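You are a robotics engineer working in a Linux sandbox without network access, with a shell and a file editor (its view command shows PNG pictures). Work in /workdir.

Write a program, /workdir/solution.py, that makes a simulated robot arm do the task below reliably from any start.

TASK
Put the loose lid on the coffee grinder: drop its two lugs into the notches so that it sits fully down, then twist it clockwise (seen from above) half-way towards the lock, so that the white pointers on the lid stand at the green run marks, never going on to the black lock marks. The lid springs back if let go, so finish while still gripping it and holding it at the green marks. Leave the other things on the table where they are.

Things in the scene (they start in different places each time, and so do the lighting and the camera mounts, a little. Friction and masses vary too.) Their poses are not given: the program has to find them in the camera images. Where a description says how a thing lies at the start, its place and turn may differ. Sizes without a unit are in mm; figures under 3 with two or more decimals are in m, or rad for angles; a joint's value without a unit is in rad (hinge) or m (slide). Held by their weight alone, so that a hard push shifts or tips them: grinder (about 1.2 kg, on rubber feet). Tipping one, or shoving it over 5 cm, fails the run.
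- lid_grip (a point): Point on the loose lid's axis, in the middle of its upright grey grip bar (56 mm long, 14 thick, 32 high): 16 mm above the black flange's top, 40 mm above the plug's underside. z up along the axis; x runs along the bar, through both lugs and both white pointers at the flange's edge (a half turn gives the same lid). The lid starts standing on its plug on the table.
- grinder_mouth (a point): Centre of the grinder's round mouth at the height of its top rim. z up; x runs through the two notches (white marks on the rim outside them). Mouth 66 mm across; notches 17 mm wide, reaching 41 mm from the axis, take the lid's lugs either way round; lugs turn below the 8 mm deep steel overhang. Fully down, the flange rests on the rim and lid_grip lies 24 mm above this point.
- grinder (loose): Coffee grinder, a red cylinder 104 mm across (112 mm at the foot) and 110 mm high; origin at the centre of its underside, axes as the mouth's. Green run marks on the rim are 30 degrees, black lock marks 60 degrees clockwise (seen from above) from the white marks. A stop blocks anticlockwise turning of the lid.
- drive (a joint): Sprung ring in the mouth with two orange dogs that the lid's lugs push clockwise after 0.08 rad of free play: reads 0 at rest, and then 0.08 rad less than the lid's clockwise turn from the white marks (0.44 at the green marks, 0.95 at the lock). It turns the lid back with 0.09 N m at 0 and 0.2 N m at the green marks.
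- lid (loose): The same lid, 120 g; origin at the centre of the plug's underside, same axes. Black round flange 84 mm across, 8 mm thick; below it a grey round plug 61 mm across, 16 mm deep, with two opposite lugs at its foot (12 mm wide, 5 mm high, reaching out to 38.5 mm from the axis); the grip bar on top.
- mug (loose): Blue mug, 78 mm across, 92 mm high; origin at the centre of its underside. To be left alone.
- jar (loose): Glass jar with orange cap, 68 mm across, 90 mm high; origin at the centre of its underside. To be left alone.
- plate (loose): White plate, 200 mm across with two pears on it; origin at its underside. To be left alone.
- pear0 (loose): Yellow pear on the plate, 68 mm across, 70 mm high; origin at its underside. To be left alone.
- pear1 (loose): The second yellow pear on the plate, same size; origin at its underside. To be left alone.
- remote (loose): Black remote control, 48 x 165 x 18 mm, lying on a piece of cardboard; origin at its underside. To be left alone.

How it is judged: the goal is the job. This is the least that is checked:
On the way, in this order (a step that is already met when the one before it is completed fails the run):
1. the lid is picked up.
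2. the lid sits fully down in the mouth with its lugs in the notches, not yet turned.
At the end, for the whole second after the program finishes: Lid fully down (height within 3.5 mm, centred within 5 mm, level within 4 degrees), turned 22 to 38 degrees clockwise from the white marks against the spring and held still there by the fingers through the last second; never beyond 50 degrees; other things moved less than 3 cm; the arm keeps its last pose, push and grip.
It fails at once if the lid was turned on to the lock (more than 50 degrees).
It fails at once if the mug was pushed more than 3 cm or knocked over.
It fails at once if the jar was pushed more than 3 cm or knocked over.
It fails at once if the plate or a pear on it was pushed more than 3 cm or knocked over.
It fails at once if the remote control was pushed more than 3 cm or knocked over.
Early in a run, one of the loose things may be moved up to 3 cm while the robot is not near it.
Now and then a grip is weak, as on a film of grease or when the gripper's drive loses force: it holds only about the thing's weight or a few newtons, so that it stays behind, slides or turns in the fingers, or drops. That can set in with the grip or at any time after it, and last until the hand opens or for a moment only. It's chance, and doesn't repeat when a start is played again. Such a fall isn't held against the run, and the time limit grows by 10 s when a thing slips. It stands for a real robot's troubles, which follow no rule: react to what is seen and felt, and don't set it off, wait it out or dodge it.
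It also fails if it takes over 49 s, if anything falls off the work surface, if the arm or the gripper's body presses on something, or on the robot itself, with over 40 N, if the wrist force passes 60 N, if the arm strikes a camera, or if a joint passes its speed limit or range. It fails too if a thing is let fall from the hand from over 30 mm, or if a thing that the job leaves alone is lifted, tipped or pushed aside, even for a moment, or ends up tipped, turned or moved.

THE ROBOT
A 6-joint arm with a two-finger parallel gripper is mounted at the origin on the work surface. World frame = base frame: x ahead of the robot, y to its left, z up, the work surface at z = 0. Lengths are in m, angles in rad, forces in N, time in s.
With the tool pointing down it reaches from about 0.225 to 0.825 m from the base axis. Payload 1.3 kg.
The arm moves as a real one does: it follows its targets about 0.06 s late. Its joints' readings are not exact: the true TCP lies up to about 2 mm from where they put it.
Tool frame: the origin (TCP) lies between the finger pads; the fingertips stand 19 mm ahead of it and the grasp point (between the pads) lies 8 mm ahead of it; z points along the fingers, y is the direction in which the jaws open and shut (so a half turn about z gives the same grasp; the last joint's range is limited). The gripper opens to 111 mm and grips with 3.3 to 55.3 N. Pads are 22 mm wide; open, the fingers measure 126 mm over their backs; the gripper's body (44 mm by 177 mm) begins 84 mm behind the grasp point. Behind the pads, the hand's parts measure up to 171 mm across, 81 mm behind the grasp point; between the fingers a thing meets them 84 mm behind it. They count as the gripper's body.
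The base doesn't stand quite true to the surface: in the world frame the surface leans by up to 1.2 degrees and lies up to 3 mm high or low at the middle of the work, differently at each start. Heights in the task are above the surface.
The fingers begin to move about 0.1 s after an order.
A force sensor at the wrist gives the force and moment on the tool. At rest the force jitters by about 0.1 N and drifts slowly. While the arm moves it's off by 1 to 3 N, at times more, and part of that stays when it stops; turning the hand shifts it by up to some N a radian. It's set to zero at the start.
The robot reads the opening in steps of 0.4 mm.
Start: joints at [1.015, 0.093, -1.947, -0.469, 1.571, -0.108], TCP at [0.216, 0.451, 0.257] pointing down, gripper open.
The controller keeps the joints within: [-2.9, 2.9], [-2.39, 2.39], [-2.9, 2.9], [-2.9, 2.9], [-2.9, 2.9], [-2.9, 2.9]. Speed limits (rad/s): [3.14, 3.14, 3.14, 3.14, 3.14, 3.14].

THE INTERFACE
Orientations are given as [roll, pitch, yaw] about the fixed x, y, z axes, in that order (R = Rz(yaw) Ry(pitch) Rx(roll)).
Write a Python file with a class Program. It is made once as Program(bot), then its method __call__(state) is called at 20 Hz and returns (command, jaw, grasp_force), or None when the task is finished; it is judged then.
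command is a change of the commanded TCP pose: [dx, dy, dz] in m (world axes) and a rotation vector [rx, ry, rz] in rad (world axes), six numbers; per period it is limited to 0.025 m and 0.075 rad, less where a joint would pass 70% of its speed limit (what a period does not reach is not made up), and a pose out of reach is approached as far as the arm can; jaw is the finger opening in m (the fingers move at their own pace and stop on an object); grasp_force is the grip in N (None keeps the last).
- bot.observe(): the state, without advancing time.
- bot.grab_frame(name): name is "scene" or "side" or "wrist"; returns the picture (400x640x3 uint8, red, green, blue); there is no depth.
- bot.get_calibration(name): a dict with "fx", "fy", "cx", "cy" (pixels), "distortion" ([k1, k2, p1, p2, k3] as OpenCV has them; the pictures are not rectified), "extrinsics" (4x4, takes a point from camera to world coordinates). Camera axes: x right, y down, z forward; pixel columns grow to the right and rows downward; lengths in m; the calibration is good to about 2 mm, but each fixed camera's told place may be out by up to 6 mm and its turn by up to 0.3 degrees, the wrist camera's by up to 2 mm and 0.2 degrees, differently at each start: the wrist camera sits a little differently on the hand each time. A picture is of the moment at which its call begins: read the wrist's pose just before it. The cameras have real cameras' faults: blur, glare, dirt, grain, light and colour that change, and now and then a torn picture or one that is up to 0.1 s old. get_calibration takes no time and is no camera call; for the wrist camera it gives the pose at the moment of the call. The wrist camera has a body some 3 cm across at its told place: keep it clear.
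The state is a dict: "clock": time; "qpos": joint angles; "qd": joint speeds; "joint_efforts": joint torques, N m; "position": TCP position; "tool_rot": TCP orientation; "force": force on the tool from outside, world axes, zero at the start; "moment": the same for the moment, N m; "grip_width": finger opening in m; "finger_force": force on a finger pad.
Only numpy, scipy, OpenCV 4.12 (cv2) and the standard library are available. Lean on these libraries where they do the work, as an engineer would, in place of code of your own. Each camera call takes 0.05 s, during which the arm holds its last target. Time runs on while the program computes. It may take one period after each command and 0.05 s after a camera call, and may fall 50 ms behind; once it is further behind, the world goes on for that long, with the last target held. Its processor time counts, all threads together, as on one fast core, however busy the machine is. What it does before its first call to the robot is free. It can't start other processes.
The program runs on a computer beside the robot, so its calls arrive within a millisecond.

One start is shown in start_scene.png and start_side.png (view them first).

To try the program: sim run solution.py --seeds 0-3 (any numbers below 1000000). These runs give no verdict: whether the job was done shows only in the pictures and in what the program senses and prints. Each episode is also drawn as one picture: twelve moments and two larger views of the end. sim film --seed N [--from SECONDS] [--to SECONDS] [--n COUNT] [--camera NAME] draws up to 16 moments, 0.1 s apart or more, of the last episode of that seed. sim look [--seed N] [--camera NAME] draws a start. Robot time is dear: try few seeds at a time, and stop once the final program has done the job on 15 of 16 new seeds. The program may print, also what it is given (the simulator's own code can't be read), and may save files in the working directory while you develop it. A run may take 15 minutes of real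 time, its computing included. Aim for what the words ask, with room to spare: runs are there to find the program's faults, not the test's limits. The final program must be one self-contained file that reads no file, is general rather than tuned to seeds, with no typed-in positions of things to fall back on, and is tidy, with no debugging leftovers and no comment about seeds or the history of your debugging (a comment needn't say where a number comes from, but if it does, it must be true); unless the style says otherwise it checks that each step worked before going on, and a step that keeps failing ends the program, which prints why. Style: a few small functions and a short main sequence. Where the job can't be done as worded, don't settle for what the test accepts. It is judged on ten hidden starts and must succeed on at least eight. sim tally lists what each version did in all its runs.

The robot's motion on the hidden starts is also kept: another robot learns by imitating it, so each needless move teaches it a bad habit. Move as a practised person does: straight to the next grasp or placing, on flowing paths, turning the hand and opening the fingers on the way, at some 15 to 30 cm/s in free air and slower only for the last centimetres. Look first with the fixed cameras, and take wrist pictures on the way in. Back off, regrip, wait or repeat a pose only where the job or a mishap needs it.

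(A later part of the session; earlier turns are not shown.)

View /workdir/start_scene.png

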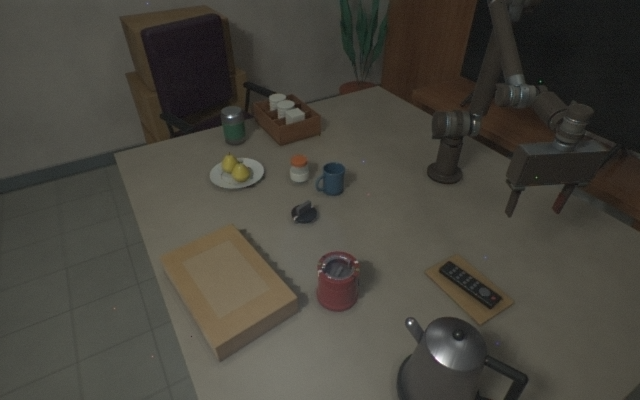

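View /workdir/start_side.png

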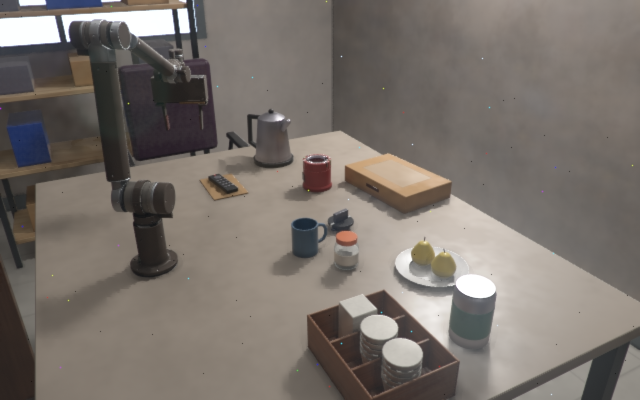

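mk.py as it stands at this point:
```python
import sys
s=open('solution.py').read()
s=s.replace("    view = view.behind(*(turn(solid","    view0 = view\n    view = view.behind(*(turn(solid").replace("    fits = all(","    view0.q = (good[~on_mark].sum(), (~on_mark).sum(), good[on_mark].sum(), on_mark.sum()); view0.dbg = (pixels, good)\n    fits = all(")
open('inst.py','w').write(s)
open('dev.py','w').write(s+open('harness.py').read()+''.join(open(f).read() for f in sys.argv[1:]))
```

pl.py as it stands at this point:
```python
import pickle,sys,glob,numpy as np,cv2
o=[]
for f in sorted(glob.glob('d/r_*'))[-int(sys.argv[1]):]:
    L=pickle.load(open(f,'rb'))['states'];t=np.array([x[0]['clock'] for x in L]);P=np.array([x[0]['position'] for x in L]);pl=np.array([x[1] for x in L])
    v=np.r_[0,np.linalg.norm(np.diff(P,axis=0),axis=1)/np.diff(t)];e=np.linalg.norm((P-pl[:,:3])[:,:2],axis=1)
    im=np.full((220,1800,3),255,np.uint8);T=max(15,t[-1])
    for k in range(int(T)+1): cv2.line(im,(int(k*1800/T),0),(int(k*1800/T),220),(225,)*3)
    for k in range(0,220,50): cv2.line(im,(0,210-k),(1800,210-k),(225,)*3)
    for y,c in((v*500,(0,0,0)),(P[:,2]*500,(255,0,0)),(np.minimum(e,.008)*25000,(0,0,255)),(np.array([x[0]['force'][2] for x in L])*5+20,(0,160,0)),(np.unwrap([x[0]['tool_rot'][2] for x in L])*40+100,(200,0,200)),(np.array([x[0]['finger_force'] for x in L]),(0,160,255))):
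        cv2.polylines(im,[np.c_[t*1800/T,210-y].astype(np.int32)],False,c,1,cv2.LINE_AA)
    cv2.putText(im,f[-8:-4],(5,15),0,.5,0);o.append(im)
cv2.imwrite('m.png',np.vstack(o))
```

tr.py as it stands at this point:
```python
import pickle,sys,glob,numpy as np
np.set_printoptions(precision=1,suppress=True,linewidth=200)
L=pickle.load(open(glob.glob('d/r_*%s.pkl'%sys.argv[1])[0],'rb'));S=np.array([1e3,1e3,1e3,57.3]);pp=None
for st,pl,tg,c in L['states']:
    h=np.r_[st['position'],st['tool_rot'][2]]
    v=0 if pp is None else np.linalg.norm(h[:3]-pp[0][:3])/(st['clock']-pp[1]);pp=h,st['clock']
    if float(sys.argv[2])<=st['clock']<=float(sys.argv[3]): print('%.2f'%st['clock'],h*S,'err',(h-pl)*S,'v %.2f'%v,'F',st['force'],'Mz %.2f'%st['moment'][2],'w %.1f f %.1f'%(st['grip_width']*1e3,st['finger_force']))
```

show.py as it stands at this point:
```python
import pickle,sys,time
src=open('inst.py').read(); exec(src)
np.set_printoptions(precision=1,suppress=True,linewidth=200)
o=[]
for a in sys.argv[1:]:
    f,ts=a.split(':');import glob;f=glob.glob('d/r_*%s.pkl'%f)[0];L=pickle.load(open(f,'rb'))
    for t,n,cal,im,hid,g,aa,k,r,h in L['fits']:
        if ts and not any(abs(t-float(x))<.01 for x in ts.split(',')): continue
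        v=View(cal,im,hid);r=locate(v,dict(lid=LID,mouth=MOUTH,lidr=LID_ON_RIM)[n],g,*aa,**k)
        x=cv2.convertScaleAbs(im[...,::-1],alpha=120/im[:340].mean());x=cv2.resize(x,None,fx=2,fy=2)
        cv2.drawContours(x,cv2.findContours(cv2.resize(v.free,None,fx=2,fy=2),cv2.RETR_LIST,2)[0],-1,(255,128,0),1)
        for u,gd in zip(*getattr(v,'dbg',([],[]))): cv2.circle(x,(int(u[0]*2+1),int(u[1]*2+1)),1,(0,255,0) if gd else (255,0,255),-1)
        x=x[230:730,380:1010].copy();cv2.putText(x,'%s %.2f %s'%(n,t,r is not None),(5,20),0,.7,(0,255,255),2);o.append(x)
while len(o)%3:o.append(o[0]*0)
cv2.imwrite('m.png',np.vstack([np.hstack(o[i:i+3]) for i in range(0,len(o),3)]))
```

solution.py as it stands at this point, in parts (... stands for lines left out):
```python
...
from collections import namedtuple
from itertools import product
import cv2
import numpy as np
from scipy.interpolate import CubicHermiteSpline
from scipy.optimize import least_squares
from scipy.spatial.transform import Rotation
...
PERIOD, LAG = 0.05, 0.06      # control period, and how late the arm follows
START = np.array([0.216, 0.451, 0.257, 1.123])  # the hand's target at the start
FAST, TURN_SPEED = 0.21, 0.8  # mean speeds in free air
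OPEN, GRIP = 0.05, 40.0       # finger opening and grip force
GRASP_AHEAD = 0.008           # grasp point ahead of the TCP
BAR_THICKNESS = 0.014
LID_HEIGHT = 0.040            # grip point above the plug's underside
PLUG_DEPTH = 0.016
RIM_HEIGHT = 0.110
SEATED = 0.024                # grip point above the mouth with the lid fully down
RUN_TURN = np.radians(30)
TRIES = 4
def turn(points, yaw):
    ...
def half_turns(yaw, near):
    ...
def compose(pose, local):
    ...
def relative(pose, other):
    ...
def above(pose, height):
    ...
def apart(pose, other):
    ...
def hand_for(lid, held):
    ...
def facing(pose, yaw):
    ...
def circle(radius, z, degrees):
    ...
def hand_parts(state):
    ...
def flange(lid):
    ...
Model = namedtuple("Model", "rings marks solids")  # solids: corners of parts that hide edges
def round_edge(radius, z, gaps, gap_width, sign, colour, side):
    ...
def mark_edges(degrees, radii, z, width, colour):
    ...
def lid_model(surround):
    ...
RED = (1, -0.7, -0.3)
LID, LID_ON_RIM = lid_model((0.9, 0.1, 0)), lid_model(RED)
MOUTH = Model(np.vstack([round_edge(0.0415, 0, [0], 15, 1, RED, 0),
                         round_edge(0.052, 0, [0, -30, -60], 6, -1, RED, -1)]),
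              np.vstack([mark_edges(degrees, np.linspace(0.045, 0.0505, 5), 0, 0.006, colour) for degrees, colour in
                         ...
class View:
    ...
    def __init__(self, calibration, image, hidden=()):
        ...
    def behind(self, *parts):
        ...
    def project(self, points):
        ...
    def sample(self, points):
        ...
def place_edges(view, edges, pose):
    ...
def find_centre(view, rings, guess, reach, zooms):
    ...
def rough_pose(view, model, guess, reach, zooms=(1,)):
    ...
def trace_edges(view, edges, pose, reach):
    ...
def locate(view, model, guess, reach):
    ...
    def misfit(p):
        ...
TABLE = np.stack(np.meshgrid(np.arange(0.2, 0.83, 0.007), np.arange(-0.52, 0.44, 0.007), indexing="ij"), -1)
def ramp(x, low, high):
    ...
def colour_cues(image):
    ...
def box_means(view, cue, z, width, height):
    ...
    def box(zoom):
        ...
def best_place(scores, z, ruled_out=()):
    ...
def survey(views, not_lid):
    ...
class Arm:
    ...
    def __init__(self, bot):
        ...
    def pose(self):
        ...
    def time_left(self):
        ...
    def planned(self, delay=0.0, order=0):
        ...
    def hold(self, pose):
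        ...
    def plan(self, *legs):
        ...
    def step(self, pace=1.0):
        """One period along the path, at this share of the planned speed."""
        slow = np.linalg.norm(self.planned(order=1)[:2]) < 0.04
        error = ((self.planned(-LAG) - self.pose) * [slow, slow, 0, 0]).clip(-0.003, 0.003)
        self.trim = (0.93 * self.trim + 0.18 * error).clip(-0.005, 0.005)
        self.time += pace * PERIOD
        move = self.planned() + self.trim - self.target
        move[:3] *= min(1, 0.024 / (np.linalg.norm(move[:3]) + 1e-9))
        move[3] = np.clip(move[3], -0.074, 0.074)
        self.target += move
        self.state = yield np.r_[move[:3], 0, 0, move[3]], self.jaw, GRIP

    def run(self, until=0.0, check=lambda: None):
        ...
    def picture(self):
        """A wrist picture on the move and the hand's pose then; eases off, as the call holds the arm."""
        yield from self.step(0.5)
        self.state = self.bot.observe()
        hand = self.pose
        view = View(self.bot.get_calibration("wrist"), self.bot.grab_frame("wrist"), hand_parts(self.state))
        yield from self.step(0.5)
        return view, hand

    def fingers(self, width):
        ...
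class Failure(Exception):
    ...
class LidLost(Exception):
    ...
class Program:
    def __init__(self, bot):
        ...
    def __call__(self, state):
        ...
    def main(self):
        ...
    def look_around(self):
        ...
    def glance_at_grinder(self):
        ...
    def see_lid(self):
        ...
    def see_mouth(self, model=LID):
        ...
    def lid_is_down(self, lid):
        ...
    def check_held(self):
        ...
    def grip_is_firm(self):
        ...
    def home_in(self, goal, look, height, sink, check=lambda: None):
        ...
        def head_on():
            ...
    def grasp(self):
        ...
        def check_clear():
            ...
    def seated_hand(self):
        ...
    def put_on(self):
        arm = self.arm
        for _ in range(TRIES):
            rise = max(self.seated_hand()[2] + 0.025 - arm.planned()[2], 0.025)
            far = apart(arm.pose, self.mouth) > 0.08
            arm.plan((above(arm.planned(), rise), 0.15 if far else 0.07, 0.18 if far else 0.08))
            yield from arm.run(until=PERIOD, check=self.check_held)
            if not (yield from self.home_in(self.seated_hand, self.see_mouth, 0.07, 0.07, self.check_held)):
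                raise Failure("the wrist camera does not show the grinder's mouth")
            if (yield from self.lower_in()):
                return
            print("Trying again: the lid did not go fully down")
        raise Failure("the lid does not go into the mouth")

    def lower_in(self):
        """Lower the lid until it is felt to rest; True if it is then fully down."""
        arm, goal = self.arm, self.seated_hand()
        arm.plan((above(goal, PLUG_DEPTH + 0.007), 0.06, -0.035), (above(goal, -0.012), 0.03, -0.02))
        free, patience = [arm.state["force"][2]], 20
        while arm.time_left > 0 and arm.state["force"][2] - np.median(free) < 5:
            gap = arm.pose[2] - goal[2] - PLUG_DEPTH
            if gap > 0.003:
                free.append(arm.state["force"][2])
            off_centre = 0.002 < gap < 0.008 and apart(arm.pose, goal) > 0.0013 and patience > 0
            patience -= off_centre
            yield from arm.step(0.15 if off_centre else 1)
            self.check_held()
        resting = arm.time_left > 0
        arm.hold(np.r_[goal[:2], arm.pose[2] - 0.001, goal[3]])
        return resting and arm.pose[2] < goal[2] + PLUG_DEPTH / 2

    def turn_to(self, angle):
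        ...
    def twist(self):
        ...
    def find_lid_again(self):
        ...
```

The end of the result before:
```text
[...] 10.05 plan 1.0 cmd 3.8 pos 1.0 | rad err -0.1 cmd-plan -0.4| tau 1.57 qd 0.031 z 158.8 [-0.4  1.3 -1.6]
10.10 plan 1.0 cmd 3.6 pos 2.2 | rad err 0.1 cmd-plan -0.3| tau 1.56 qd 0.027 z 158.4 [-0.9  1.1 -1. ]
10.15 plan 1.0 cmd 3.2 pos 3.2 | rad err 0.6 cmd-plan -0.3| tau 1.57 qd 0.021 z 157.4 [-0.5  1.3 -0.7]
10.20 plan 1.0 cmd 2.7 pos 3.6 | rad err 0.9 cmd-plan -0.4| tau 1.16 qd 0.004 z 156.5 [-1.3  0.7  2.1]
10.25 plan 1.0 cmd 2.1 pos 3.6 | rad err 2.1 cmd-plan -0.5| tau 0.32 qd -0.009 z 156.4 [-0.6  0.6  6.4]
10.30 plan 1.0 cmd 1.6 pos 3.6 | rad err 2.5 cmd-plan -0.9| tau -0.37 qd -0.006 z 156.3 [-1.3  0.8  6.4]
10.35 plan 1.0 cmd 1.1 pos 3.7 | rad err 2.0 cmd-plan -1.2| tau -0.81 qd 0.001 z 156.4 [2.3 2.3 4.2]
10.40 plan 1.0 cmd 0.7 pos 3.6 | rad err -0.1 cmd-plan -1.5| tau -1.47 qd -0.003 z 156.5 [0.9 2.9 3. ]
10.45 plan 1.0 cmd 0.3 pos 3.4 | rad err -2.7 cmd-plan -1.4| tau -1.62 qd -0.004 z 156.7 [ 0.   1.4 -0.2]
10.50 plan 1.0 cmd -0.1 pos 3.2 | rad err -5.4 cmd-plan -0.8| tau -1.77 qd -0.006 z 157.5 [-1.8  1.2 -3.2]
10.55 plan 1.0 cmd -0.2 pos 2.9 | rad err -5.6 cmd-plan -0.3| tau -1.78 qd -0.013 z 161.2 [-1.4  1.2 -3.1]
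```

```bash
cd /workdir; cat > idn.py <<'E'
import pickle,glob,numpy as np
from scipy.optimize import differential_evolution
def q1(p): return np.arctan2(p[1],p[0])-np.arcsin(.0545/np.hypot(p[0],p[1]))
N=200;C=[];Q=[];R=[];TAU=[]
for f in sorted(glob.glob('d/r_*'))[4:]:
    L=pickle.load(open(f,'rb'))['states'];c=np.full(400,np.nan);q=c.copy();r=c.copy();ta=c.copy()
    for k,(st,pl,tg,cm) in enumerate(L):
        i=int(round(st['clock']*20));q[i]=q1(st['position']);r[i:]=np.hypot(*st['position'][:2]);ta[i]=st['joint_efforts'][0]
        if k+1<len(L): c[int(round(L[k+1][0]['clock']*20))-1:]=q1(tg)
        if i>80 and st['force'][2]>3.5 and st['position'][2]<.165 and st['finger_force']>1: q[i-2:]=np.nan;break
    c[np.isnan(c)]=q1([.216,.451]);C.append(c[:N]);Q.append(q[:N]);R.append(r[:N]);TAU.append(ta[:N])
C,Q,R,TAU=map(np.array,(C,Q,R,TAU))
class Sim:
    def __init__(s,P,q0):
        s.P=P;z=np.zeros(np.broadcast(P[0],q0).shape);s.q=z+q0;s.v=z.copy();s.I=z.copy();s.ref=s.q.copy();s.prev=s.q.copy();s.l=s.q.copy();s.lv=z.copy();s.rv=z.copy();s.tau=z
    def step(s,c,r):
        kp,kd,ki,J,m,fr,tl,ff,k,dm,lim,vs=s.P;n=25;dt=.05/n
        for j in range(n):
            t=s.prev+(c-s.prev)*(j+1)/n;rv=(t-s.ref)/tl;s.ref=s.ref+rv*dt
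            e=s.ref-s.q;s.I=np.clip(s.I+ki*e*dt,-lim,lim);sp=k*(s.q-s.l)+dm*(s.v-s.lv)
            s.v=(s.v+dt/J*(kp*e+kd*ff*rv+s.I-sp))/(1+dt/J*(kd+fr/np.sqrt(s.v**2+vs**2)));s.tau=kp*e+kd*(ff*rv-s.v)+s.I
            s.lv=s.lv+dt*sp/(m*r*r);s.q=s.q+s.v*dt;s.l=s.l+s.lv*dt
        s.prev=c+0*s.prev
def run(P):
    s=Sim(P,C[:,0]);o=[]
    for i in range(N): o.append(s.l);s.step(C[:,i],R[:,i])
    return np.stack(o,-1)
def cost(X):
    e=(run(np.exp(X)[...,None])-Q)*R*1e3
    return np.nan_to_num(np.nanmean(np.minimum(np.nan_to_num(np.abs(e),nan=20)+0*Q,20),axis=(1,2)),nan=99)
if __name__=='__main__':
    np.seterr(all='ignore')
    B=np.log([(50,3000),(3,200),(100,20000),(.1,3),(.3,6),(1.4,1.8),(.005,.08),(.05,1.2),(200,8000),(.1,20),(1,30),(.0005,.02)])
    r=differential_evolution(cost,B,vectorized=True,updating='deferred',popsize=10,maxiter=140,polish=False,seed=0,mutation=(.4,.8),recombination=.9)
    print(r.fun,np.exp(r.x).round(4));np.save('P.npy',np.exp(r.x))
    o=run(np.exp(r.x));print(((o-C)[-1,158:200]*R[-1,158:200]*1e3).round(1));print(((Q-C)[-1,158:200]*R[-1,158:200]*1e3).round(1))
E
time python3 idn.py
```

```text
1.6154931095516851 [6.154467e+02 3.216460e+01 1.050978e+02 3.331000e-01 2.079000e+00
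 1.733600e+00 5.800000e-03 6.020000e-02 2.659887e+02 6.950000e+00
 1.022500e+00 1.700000e-03]
[-20.3 -18.4 -12.6  -4.   -1.6  -5.8 -10.9 -13.2 -11.6  -7.3  -2.3   1.2
   1.9   0.5  -1.3  -1.9  -2.1  -1.9  -1.8  -1.6  -1.2  -0.5   0.3   1.
   1.6   2.1   2.6   3.1   3.5   3.7   3.5   2.9   1.9   1.    0.3  -0.2
  -0.7  -1.3  -1.9  -2.3  -2.2  -1.8]
[-16.4 -15.4  -9.4   0.5   nan  -5.2 -12.8 -17.2 -13.2  -5.1   0.6   4.7
   0.7  -1.8  -2.2  -2.5   nan  -5.2  -6.   -5.1  -3.6  -1.6   0.6   2.5
   3.3   4.3   5.1   5.7   6.1   6.2   6.    4.2   1.9  -0.3  -2.3  -3.8
  -4.9  -5.6  -6.   -6.2  -5.9  -5.2]

real	0m12.270s
user	0m12.620s
sys	0m0.216s
```

```bash
cd /workdir; python3 - <<'E'
s=open('solution.py').read()
s=s.replace("(0.93 * self.trim + 0.18 * error).clip(-0.005, 0.005)","0.95 * self.trim + 0.06 * error").replace(" + self.trim - self.target"," + self.trim + 0.25 * error - self.target")
s=s.replace('''then; eases off, as the call holds the arm."""
        yield from self.step(0.5)''','''then."""
        yield from self.step(1.3)  # longer steps before and after partly make up for the call's pause''').replace("yield from self.step(0.5)","yield from self.step(1.3)")
a=s.index("            rise = max(self.seated_hand()");b=s.index("            yield from arm.run(until=PERIOD, check=self.check_held)")
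s=s[:a]+'''            clear = np.r_[arm.planned()[:2], self.seated_hand()[2] + PLUG_DEPTH + 0.01, arm.planned()[3]]
            if apart(arm.pose, self.mouth) > 0.08:
                arm.plan((clear, 0.14, 0.15))
            else:
                arm.plan((above(clear, 0.05), 0.1, 0))
'''+s[b:]
s=s.replace('''        free, patience = [arm.state["force"][2]], 20''','''        free, errors, patience = [arm.state["force"][2]], [], 20''')
s=s.replace('''            off_centre = 0.002 < gap < 0.008 and apart(arm.pose, goal) > 0.0013 and patience > 0''','''            errors.append(apart(arm.pose, goal))
            off_centre = 0.002 < gap < 0.008 and max(errors[-3:]) > 0.0014 and patience > 0''')
open('solution.py','w').write(s)
E
cat > f1.py <<'E'
_F=dict(n=0,k=None)
def FAULT(s,st,c):
    cmd,jaw,f=c
    if _F['k'] is None: _F['k']=KIND(s)
    k=_F['k'];h=s.arm.pose;has=s.held is not None
    trig={'behind':has,'transit':has and h[2]>.2,'over':has and apart(h,s.mouth)<.01 and h[2]<s.mouth[2]+.075,'twist':has and apart(h,s.mouth)<.01 and h[2]<s.mouth[2]+.036 and st['force'][2]>2}[k]
    if _F['n'] or trig:
        _F['n']+=1
        if _F['n']==1: print('INJECT',k,st['clock'])
        if k=='twist':
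            if jaw>.015: _F['done']=1
            if not _F.get('done'): f=3.3
        elif _F['n']<(9 if k=='behind' else 5): jaw=.022
    return cmd,jaw,f
E
i=20; for k in behind transit over twist; do echo "def KIND(s): return '$k'" > k.py; python3 mk.py f1.py k.py; cp dev.py dev_$k.py; sim run dev_$k.py --seeds $i; i=$((i+1)); done; python3 pl.py 4
```

View /workdir/m.png

```text
seed 20: ran (15.35 s)
  peaks (forces smoothed over 0.04 s; joint_speed as a share of its limit): {'wrist_N': 7.26, 'joint_speed': 0.37}
  printed:
    3.60 lid [ 657.1 -188.5   43.8  -70.5] [59 60 22 22] hand [ 655.5 -180.8  186.3  -64.6] held None
    4.10 lid [ 657.3 -188.2   43.1  -70.7] [52 53 17 17] hand [ 656.4 -189.2  142.6  -70.7] held None
    INJECT behind 5.35
    Trying again: the lid is not between the fingers
    6.85 lid [ 657.5 -188.    43.2  -70.9] [56 57 18 18] hand [ 658.4 -188.6  161.4  -70.6] held [ 0.  -0.  -8.7 -0. ]
    7.15 lid [ 657.5 -187.8   42.8  -71.1] [57 58 16 16] hand [ 658.4 -188.6  149.9  -70.8] held [ 0.  -0.  -8.7 -0. ]
    10.90 lid [562.6 151.7 227.6  -3.4] [40 42 16 16] hand [556.9 168.9 233.8  -0.8] held [ 0.1 -0.  -8.7 -0. ]
    10.95 mouth [552.1 178.9 107.6   1. ] [35 35 23 23] hand [557.6 168.7 232.2   0. ] held [ 0.6 -0.7 -7.9  0.1]
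    11.45 lid [551.8 181.7 200.9   1.3] [41 42 16 16] hand [549.9 181.9 201.4   1.1] held [ 0.6 -0.7 -7.9  0.1]
    11.50 mouth [552.3 178.2 108.1   1. ] [21 22 29 29] hand [551.6 181.4 200.3   1.1] held [ 0.6 -0.8 -7.8  0.2]
    14.00 lidr [553.6 178.  132.7 -28. ] [40 42 16 16] hand [553.6 179.1 140.3 -28.3] held [ 0.6 -0.8 -7.8  0.2]
    14.05 mouth [552.1 178.8 108.7   1.1] [32 32 30 30] hand [553.6 179.1 140.3 -28.3] held [ 0.5 -1.  -7.6  0.3]
    d/r_1799215373917.pkl
seed 20 drawn, picture: /workdir/pics/film_39_20.png
1 run
seed 21: ran (20.5 s)
  peaks (forces smoothed over 0.04 s; joint_speed as a share of its limit): {'wrist_N': 11.06, 'joint_speed': 0.45}
  printed:
    4.20 lid [ 498.1 -449.2   44.9  -41. ] [64 64 31 31] hand [ 488.2 -414.1  194.    -1.7] held None
    5.25 lid [ 498.2 -448.4   45.5  -40.5] [46 55 16 16] hand [ 496.6 -450.1  141.2  -41.5] held None
    INJECT transit 7.6
    Trying again: the lid is not between the fingers
    8.90 lid None [22 64  2 16] hand [ 508.9 -330.1  264.7  -38.7] held [-0.6 -0.  -9.  -0. ]
    9.05 lid None [27 65 12 25] hand [ 509.5 -329.2  264.8  -38.7] held [-0.6 -0.  -9.  -0. ]
    10.00 lid [ 461.  -458.8   45.   -34.4] [49 55 25 25] hand [ 474.8 -422.4  185.1   -1.6] held [-0.6 -0.  -9.  -0. ]
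    10.95 lid [ 461.7 -458.9   47.6  -33.7] [38 55 16 16] hand [ 459.9 -459.2  140.9  -34.8] held [-0.6 -0.  -9.  -0. ]
    16.20 lid [560.6 245.3 232.8 -28.1] [40 42 16 16] hand [563.7 254.2 236.1 -28.4] held [-0.8 -0.  -9.  -0. ]
    16.25 mouth [569.5 272.4 108.3 -28.6] [38 41 30 30] hand [567.6 256.3 234.5 -28.5] held [ -1.5  -1.3 -10.5   0.2]
    16.75 lid [573.1 272.4 205.1 -28.8] [40 41 16 16] hand [574.1 272.3 210.1 -28.9] held [ -1.5  -1.3 -10.5   0.2]
    16.80 mouth [569.4 273.1 107.9 -29.4] [16 16 22 22] hand [573.8 272.4 207.3 -28.9] held [ -1.2  -1.2 -10.5   0.1]
    19.15 lidr [571.  271.  132.9 -57.4] [35 42 16 16] hand [572.7 271.5 141.9 -58.6] held [ -1.2  -1.2 -10.5   0.1]
    19.20 mouth [568.9 273.2 108.5 -28.6] [31 31 24 24] hand [572.7 271.5 141.9 -58.6] held [-0.5 -1.7 -9.   1.1]
    d/r_1799215405040.pkl
seed 21 drawn, picture: /workdir/pics/film_40_21.png
1 run
seed 22: ran (14.6 s)
  peaks (forces smoothed over 0.04 s; joint_speed as a share of its limit): {'wrist_N': 7.01, 'joint_speed': 0.57}
  printed:
    2.80 lid [530.  -84.   35.4  88.9] [53 53 16 16] hand [510.6 -60.5 180.2  90.4] held None
    3.45 lid [530.1 -83.4  37.   88.9] [56 56 16 16] hand [531.  -85.3 135.8  88.9] held None
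    7.05 lid [506.8 215.  219.2  17.3] [38 41 16 16] hand [506.1 227.7 224.2  14.7] held [ 0.1 -0.  -8.9  0. ]
    7.10 mouth [515.  231.7 106.1  10. ] [45 46 38 38] hand [509.  228.5 222.7  13.1] held [-1.1 -0.6 -9.2 -0.1]
    7.45 lid [514.9 237.1 200.8  10.4] [41 42 16 16] hand [516.8 232.8 203.    9.9] held [-1.1 -0.6 -9.2 -0.1]
    7.50 mouth [514.8 232.2 107.1   9.6] [17 18 28 28] hand [518.8 230.3 201.3   9.7] held [-0.7 -1.  -9.3  0. ]
    INJECT over 7.8
    Trying again: the lid did not go fully down
    9.10 lid None [40 44 16 16] hand [518.6 233.2 211.4   9.4] held [-0.7 -1.  -9.3  0. ]
    9.15 mouth [514.6 232.  105.5   9.7] [22 23 22 22] hand [518.1 233.8 208.4   9.5] held [-0.7 -1.  -9.3  0. ]
    Trying again: the lid did not go fully down
    10.75 lid None [44 45 16 16] hand [518.  233.8 209.4   9.4] held [-0.7 -1.  -9.3  0. ]
    10.80 mouth [514.7 232.  105.8   9.7] [24 25 25 26] hand [518.1 234.1 207.    9.5] held [-0.7 -1.  -9.3  0. ]
    Trying again: the lid did not go fully down
    12.45 lid None [43 45 16 16] hand [518.1 234.  210.2   9.6] held [-0.7 -1.  -9.3  0. ]
    12.50 mouth [514.7 232.1 105.9   9.7] [22 23 26 26] hand [517.7 233.9 207.2   9.6] held [-0.7 -1.  -9.3  0. ]
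    Trying again: the lid did not go fully down
    Stopped: the lid does not go into the mouth
    d/r_1799215431730.pkl
seed 22 drawn, picture: /workdir/pics/film_41_22.png
1 run
seed 23: ran (15.0 s)
  peaks (forces smoothed over 0.04 s; joint_speed as a share of its limit): {'wrist_N': 3.9, 'joint_speed': 0.41}
  printed:
    3.25 lid [ 471.9 -231.1   45.4  -40.5] [66 66 26 26] hand [ 462.7 -197.   187.8  -65.1] held None
    4.05 lid [ 472.1 -232.1   45.2  -40.2] [57 57 16 16] hand [ 470.9 -233.5  143.7  -40.5] held None
    8.30 lid [570.8 239.9 223.4 -27.8] [40 43 16 16] hand [572.7 254.2 228.2 -27. ] held [ 0.1 -0.  -8.8  0. ]
    8.35 mouth [582.4 266.2 110.3 -27.3] [44 45 30 30] hand [575.9 260.1 227.4 -26.8] held [-0.1 -1.2 -9.3 -0.2]
    8.80 lid [586.  266.5 204.8 -27.4] [41 42 16 16] hand [586.7 264.6 209.  -27.3] held [-0.1 -1.2 -9.3 -0.2]
    8.85 mouth [582.3 266.4 111.8 -27.5] [14 14 23 23] hand [587.2 262.7 206.3 -27.5] held [ 0.2 -0.9 -9.4 -0.3]
    INJECT twist 10.25
    11.15 lidr [582.5 267.4 134.6 -44. ] [38 40 16 16] hand [583.8 267.1 143.5 -56.9] held [ 0.2 -0.9 -9.4 -0.3]
    11.20 mouth [582.7 267.2 111.3 -27.4] [30 30 30 30] hand [583.8 267.1 143.5 -57. ] held [-1.  -1.  -8.8 12.7]
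    Trying again: the grip is weak
    13.10 lidr [582.  267.2 136.4 -54.3] [37 43 16 16] hand [582.4 267.8 142.1 -57.2] held [-1.  -1.  -8.8  0. ]
    13.15 mouth [582.2 266.8 111.3 -28.7] [32 32 30 30] hand [582.4 267.9 142.1 -57.2] held [ 0.2 -0.6 -5.8  2.9]
    13.65 lidr [581.8 267.3 136.2 -58.3] [38 42 16 16] hand [582.4 268.  142.2 -61.3] held [ 0.2 -0.6 -5.8  2.9]
    13.70 mouth [581.9 266.8 111.3 -30.9] [32 32 30 30] hand [582.4 268.  142.2 -61.3] held [ 0.3 -0.8 -6.   3. ]
    d/r_1799215458910.pkl
seed 23 drawn, picture: /workdir/pics/film_42_23.png
1 run
```

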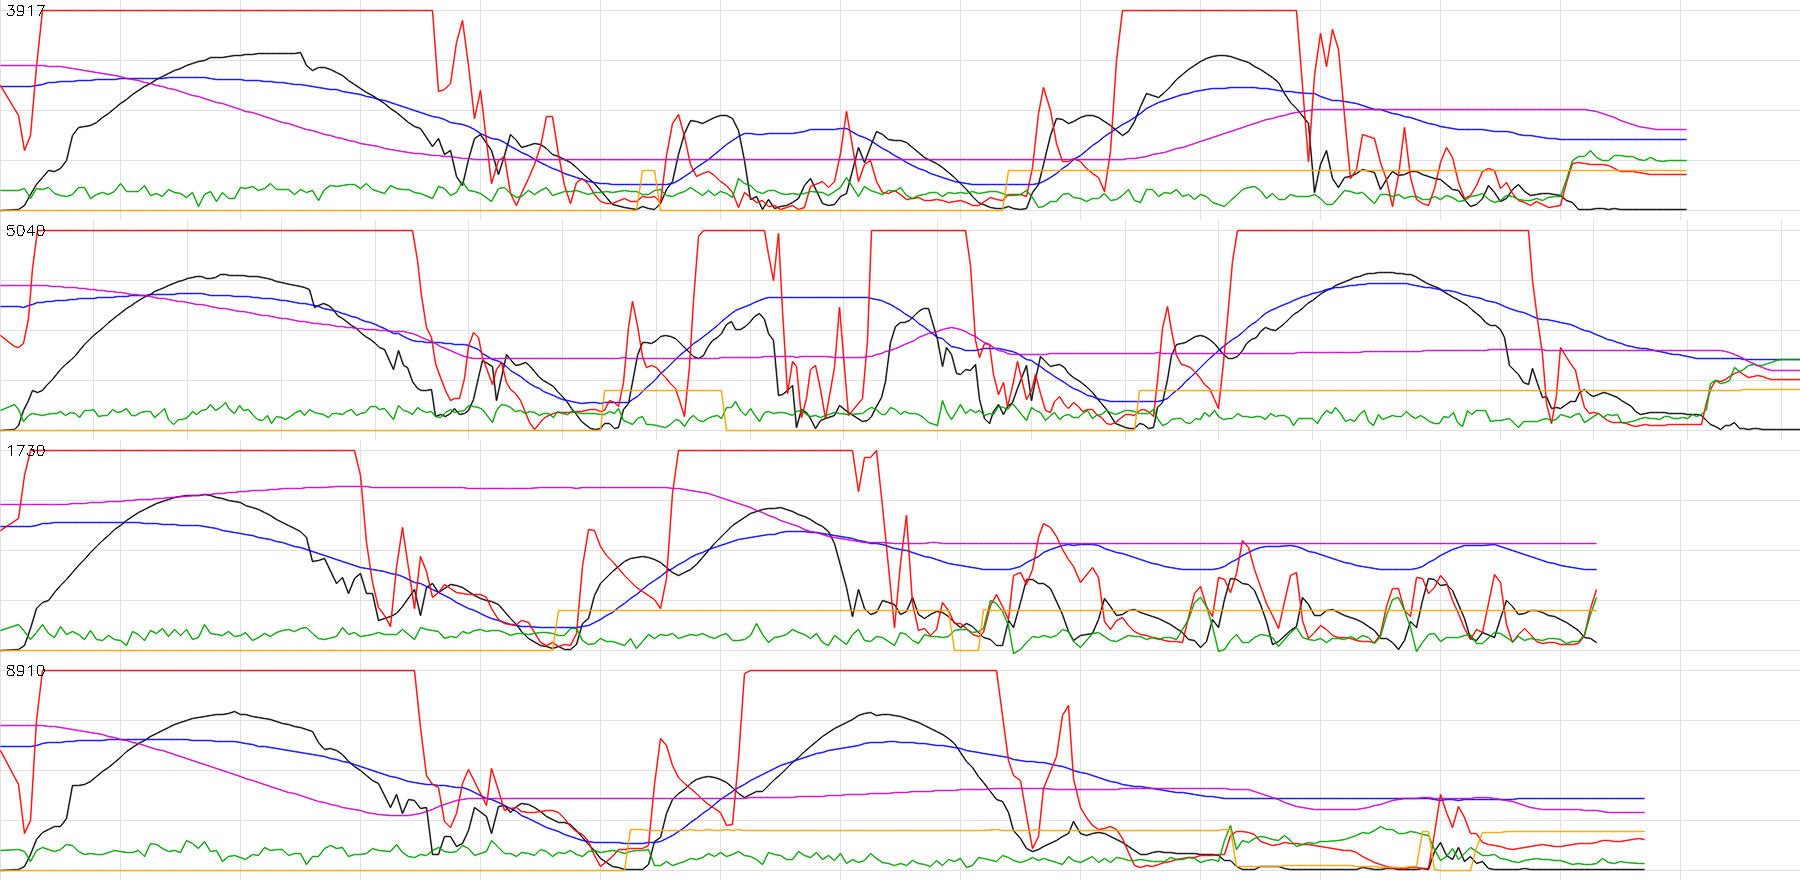

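```bash
cd /workdir; python3 tr.py 8910 10.1 14 | cut -c1-150; python3 show.py 8910:11.15,13.1,13.65 1730:9.1 5040:8.9,10.95
```

View /workdir/m.png

```text
10.10 [582.4 267.8 146.3 -27.1] err [-0.2  0.6  3.5  0.1] v 0.03 F [-0.1 -1.4 -1.9] Mz 0.00 w 13.9 f 40.0
10.15 [582.4 267.8 144.8 -27.1] err [-0.2  0.6  3.4  0.1] v 0.03 F [-0.8 -1.1 -2.2] Mz 0.00 w 13.9 f 40.0
10.20 [582.6 267.9 143.8 -27.2] err [ 0.1  0.6  3.8 -0. ] v 0.02 F [-2.  -2.   1.9] Mz -0.02 w 13.9 f 40.0
10.25 [583.5 268.3 143.9 -27.4] err [0.9 1.  1.  0.2] v 0.02 F [-1.6 -1.6  4.9] Mz -0.03 w 13.9 f 40.0
10.30 [583.8 268.3 143.6 -27.6] err [1.1 1.1 0.7 1.4] v 0.01 F [-0.6 -1.5  0. ] Mz -0.00 w 13.9 f 3.3
10.35 [583.7 268.3 143.6 -27.6] err [1.1 1.1 0.7 3.4] v 0.00 F [-1.4 -2.   1.9] Mz 0.01 w 14.3 f 3.3
10.40 [583.7 268.3 143.6 -28.6] err [1.  1.1 0.7 5.1] v 0.00 F [-0.6 -1.2  1.4] Mz 0.06 w 14.3 f 3.3
10.45 [583.7 268.3 143.6 -30.6] err [0.9 1.1 0.7 6.2] v 0.00 F [-1.6 -0.5  2.2] Mz 0.04 w 14.3 f 3.3
10.50 [583.6 267.9 143.5 -33.1] err [0.8 0.8 0.6 7. ] v 0.01 F [-2.5 -1.9  2.8] Mz 0.10 w 14.3 f 3.4
10.55 [583.7 267.7 143.5 -36.1] err [0.9 0.5 0.6 7.4] v 0.01 F [-1.6 -3.2  2.5] Mz 0.10 w 15.4 f 3.5
10.60 [583.8 267.3 143.5 -39.3] err [0.9 0.2 0.6 7.5] v 0.01 F [-1.4 -3.4  2.1] Mz 0.10 w 16.2 f 3.6
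10.65 [583.9 267.  143.5 -42.6] err [ 1.  -0.   0.6  7.3] v 0.01 F [-2.4 -3.3  1.8] Mz 0.14 w 17.4 f 3.9
10.70 [584.  266.9 143.5 -45.9] err [ 1.1 -0.1  0.6  6.8] v 0.00 F [-2.  -3.9  3. ] Mz 0.14 w 17.8 f 4.1
10.75 [584.  267.  143.5 -49. ] err [ 1.1 -0.1  0.6  5.9] v 0.00 F [-2.5 -3.1  1.9] Mz 0.13 w 17.8 f 4.3
10.80 [584.  267.  143.5 -51.7] err [ 1.  -0.   0.6  4.7] v 0.00 F [-1.7 -2.8  0.7] Mz 0.15 w 18.1 f 4.3
10.85 [584.  267.  143.5 -53.9] err [1.  0.  0.6 3.2] v 0.00 F [-1.8 -3.3  1. ] Mz 0.14 w 18.1 f 4.4
10.90 [584.  267.1 143.5 -55.4] err [1.  0.  0.6 1.7] v 0.00 F [-1.5 -3.1  1.5] Mz 0.14 w 18.1 f 4.4
10.95 [584.  267.1 143.5 -56.3] err [1.  0.1 0.6 0.9] v 0.00 F [-1.4 -3.3  1.3] Mz 0.15 w 18.5 f 4.4
11.00 [583.9 267.1 143.5 -56.6] err [0.9 0.1 0.6 0.5] v 0.00 F [-1.  -2.9  1.7] Mz 0.13 w 18.5 f 4.3
11.05 [583.9 267.1 143.5 -56.7] err [0.9 0.1 0.6 0.4] v 0.00 F [-0.8 -2.5  1.7] Mz 0.14 w 18.5 f 4.3
11.15 [583.8 267.1 143.5 -56.9] err [0.8 0.1 0.6 0.2] v 0.00 F [-0.2 -2.4  2. ] Mz 0.12 w 18.5 f 4.1
11.20 [583.8 267.1 143.5 -57. ] err [ 0.8  0.1  0.6 -0.3] v 0.00 F [ 0.  -2.2  2.2] Mz 0.12 w 18.5 f 4.2
11.25 [583.8 267.1 143.5 -57. ] err [ 0.8  0.   0.6 -1.6] v 0.00 F [ 0.2 -2.   2.5] Mz 0.10 w 18.5 f 4.1
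11.30 [583.7 267.1 143.4 -56.5] err [ 0.7 -0.   0.6 -3.1] v 0.00 F [ 0.5 -1.7  2.8] Mz 0.07 w 18.5 f 3.6
11.35 [583.6 267.2 143.4 -55.3] err [ 0.5  0.   0.5 -4.2] v 0.00 F [-1.1 -1.6  3.4] Mz 0.05 w 18.5 f 3.4
11.40 [583.4 267.3 143.4 -53.5] err [ 0.4  0.1  0.5 -4.9] v 0.00 F [-0.6 -1.2  3.3] Mz 0.05 w 18.1 f 3.2
11.45 [583.3 267.4 143.4 -51.3] err [ 0.3  0.1  0.5 -5.2] v 0.00 F [ 0.5 -0.8  3.9] Mz 0.03 w 18.1 f 3.1
11.50 [583.3 267.4 143.3 -48.9] err [ 0.2  0.   0.4 -5.1] v 0.00 F [-0.4 -2.4  4.7] Mz 0.02 w 18.1 f 3.0
11.55 [583.2 267.4 143.2 -46.4] err [ 0.2 -0.   0.4 -4.6] v 0.00 F [-0.3 -3.6  4.2] Mz 0.04 w 17.8 f 3.0
11.60 [583.1 267.4 143.1 -44.1] err [ 0.1 -0.1  0.3 -3.6] v 0.00 F [-0.6 -3.3  4.1] Mz 0.02 w 17.4 f 3.0
11.65 [583.  267.4 143.1 -42.3] err [ 0.  -0.1  0.2 -2.1] v 0.00 F [-1.  -2.3  3.4] Mz 0.03 w 17.0 f 3.0
11.70 [583.  267.4 143.1 -41. ] err [-0.  -0.1  0.2 -0.9] v 0.00 F [-0.8 -1.7  3.4] Mz 0.04 w 17.0 f 3.0
11.75 [583.  267.4 143.  -40.4] err [-0.1 -0.1  0.1 -0.3] v 0.00 F [-0.5 -2.   3.7] Mz 0.04 w 16.6 f 3.0
11.80 [582.9 267.4 143.  -40.3] err [-0.1 -0.1  0.1 -0.1] v 0.00 F [-0.4 -1.9  3.5] Mz 0.02 w 16.6 f 3.0
11.85 [583.  267.4 143.  -40.1] err [ 0.  -0.1  0.1  0. ] v 0.00 F [ 1.  -1.6  3. ] Mz 0.13 w 14.3 f 38.9
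11.90 [583.  267.4 143.  -40.1] err [-0.  -0.1  0.1  0.1] v 0.00 F [ 0.7 -1.5  2.9] Mz 0.13 w 13.9 f 38.8
11.95 [581.6 267.9 141.9 -40.3] err [-1.4  0.5 -1.  -0.1] v 0.04 F [-1.5 -1.9  0.2] Mz 0.00 w 17.4 f 0.0
12.00 [580.  267.9 139.7 -40.2] err [-3.   0.5 -3.2 -0.1] v 0.05 F [-2.1 -1.4 -2.1] Mz -0.01 w 22.8 f 0.0
12.05 [580.8 268.  140.9 -40.3] err [-2.2  0.6 -2.  -0.1] v 0.03 F [-1.7 -1.1 -1.3] Mz -0.00 w 24.7 f 0.0
12.10 [581.3 267.5 141.7 -40.2] err [-1.7  0.1 -1.2 -0.1] v 0.02 F [-1.6 -1.3  0.3] Mz -0.01 w 25.5 f 0.0
12.15 [580.8 266.2 139.9 -40.2] err [-2.2 -1.3 -3.  -0.1] v 0.05 F [-1.6 -2.2 -1.8] Mz -0.00 w 25.9 f 0.0
12.20 [581.1 266.6 140.6 -40.2] err [-1.9 -0.9 -2.3 -0.1] v 0.02 F [-1.9 -1.8 -0.7] Mz 0.02 w 25.9 f 0.0
12.25 [581.7 266.8 141.8 -40.2] err [-1.3 -0.7 -1.1 -0. ] v 0.03 F [-1.9 -1.7  0.5] Mz -0.01 w 22.4 f 0.0
12.30 [581.6 267.1 141.2 -39.9] err [-1.4 -0.3 -1.7  0.3] v 0.01 F [-1.2 -1.4 -0.3] Mz 0.13 w 16.2 f 22.2
12.35 [581.9 267.5 141.9 -39.9] err [-1.1  0.1 -1.   0.7] v 0.02 F [-0.3 -1.5 -1.1] Mz 0.06 w 14.3 f 37.9
12.40 [582.  267.6 141.8 -39.9] err [-1.   0.2 -1.1  2. ] v 0.00 F [-0.3 -1.1 -1.1] Mz 0.12 w 14.3 f 38.0
12.45 [582.1 267.6 141.9 -40.5] err [-0.9  0.2 -1.   3.3] v 0.00 F [-0.7 -1.8 -1. ] Mz 0.12 w 14.3 f 38.0
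12.50 [582.1 267.6 141.9 -41.8] err [-0.9  0.3 -1.   4.4] v 0.00 F [ 0.1 -1.3 -1.6] Mz 0.14 w 14.3 f 38.0
12.55 [582.2 267.6 141.9 -43.6] err [-0.8  0.3 -1.   5.2] v 0.00 F [ 0.1 -1.6 -1.9] Mz 0.15 w 14.3 f 38.0
12.60 [582.3 267.6 142.  -45.8] err [-0.7  0.4 -0.9  5.5] v 0.00 F [ 0.4 -1.3 -2.3] Mz 0.18 w 14.3 f 38.1
12.65 [582.4 267.6 142.  -48.3] err [-0.7  0.5 -0.9  5.4] v 0.00 F [ 0.7 -1.9 -2.5] Mz 0.16 w 14.3 f 38.1
12.70 [582.4 267.7 142.1 -50.7] err [-0.6  0.7 -0.8  4.9] v 0.00 F [ 0.5 -1.8 -2.2] Mz 0.17 w 14.3 f 38.1
12.75 [582.5 267.8 142.1 -53. ] err [-0.6  0.8 -0.8  3.9] v 0.00 F [ 0.5 -0.8 -1.9] Mz 0.17 w 14.3 f 38.1
12.80 [582.4 267.8 142.1 -55. ] err [-0.6  0.8 -0.8  2.5] v 0.00 F [ 0.3 -0.9 -1.7] Mz 0.16 w 14.3 f 38.1
12.85 [582.4 267.8 142.1 -56.3] err [-0.6  0.8 -0.8  1.2] v 0.00 F [-0.3 -1.4 -1.8] Mz 0.16 w 14.3 f 38.1
12.90 [582.4 267.8 142.1 -56.9] err [-0.6  0.8 -0.8  0.5] v 0.00 F [-0.3 -1.  -1.9] Mz 0.18 w 14.3 f 38.1
12.95 [582.4 267.8 142.1 -57.2] err [-0.6  0.7 -0.8  0.3] v 0.00 F [-0.4 -0.8 -2. ] Mz 0.19 w 14.3 f 38.1
13.00 [582.4 267.7 142.1 -57.2] err [-0.6  0.7 -0.8  0.2] v 0.00 F [-0.5 -0.5 -2.1] Mz 0.16 w 14.3 f 38.1
13.10 [582.4 267.8 142.1 -57.2] err [-0.6  0.8 -0.8  0.2] v 0.00 F [-0.7 -0.6 -2.9] Mz 0.17 w 14.3 f 38.1
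13.15 [582.4 267.9 142.1 -57.2] err [-0.6  0.9 -0.7  0.7] v 0.00 F [-0.8 -0.7 -2.8] Mz 0.17 w 14.3 f 38.1
13.20 [582.4 267.9 142.1 -57.3] err [-0.6  0.9 -0.8  1.6] v 0.00 F [-1.1 -0.6 -2.8] Mz 0.19 w 14.3 f 38.1
13.25 [582.4 267.9 142.1 -57.8] err [-0.6  0.9 -0.7  2.4] v 0.00 F [-1.1 -1.  -2.9] Mz 0.19 w 14.3 f 38.1
13.30 [582.4 267.9 142.2 -58.7] err [-0.6  0.9 -0.7  2.5] v 0.00 F [-1.  -1.5 -2.8] Mz 0.19 w 14.3 f 38.1
13.35 [582.4 267.9 142.2 -59.8] err [-0.7  0.9 -0.7  1.8] v 0.00 F [-1.6 -1.4 -1.7] Mz 0.18 w 14.3 f 38.1
13.40 [582.3 267.9 142.2 -60.7] err [-0.7  0.9 -0.7  0.9] v 0.00 F [-2.1 -1.5 -2.5] Mz 0.15 w 14.3 f 38.1
13.45 [582.4 267.9 142.2 -61.2] err [-0.7  0.9 -0.7  0.4] v 0.00 F [-2.  -1.3 -2.6] Mz 0.18 w 14.3 f 38.1
13.50 [582.4 267.9 142.2 -61.3] err [-0.7  0.9 -0.7  0.3] v 0.00 F [-2.2 -1.6 -2.4] Mz 0.18 w 14.3 f 38.1
13.55 [582.4 267.9 142.2 -61.3] err [-0.7  1.  -0.7  0.2] v 0.00 F [-2.  -1.8 -2.5] Mz 0.15 w 14.3 f 38.1
13.65 [582.4 268.  142.2 -61.3] err [-0.7  1.  -0.7  0.3] v 0.00 F [-2.4 -1.9 -2.7] Mz 0.16 w 14.3 f 38.1
13.70 [582.4 268.  142.2 -61.3] err [-0.7  1.  -0.7  0.2] v 0.00 F [-2.7 -1.6 -2.8] Mz 0.16 w 14.3 f 38.1
```

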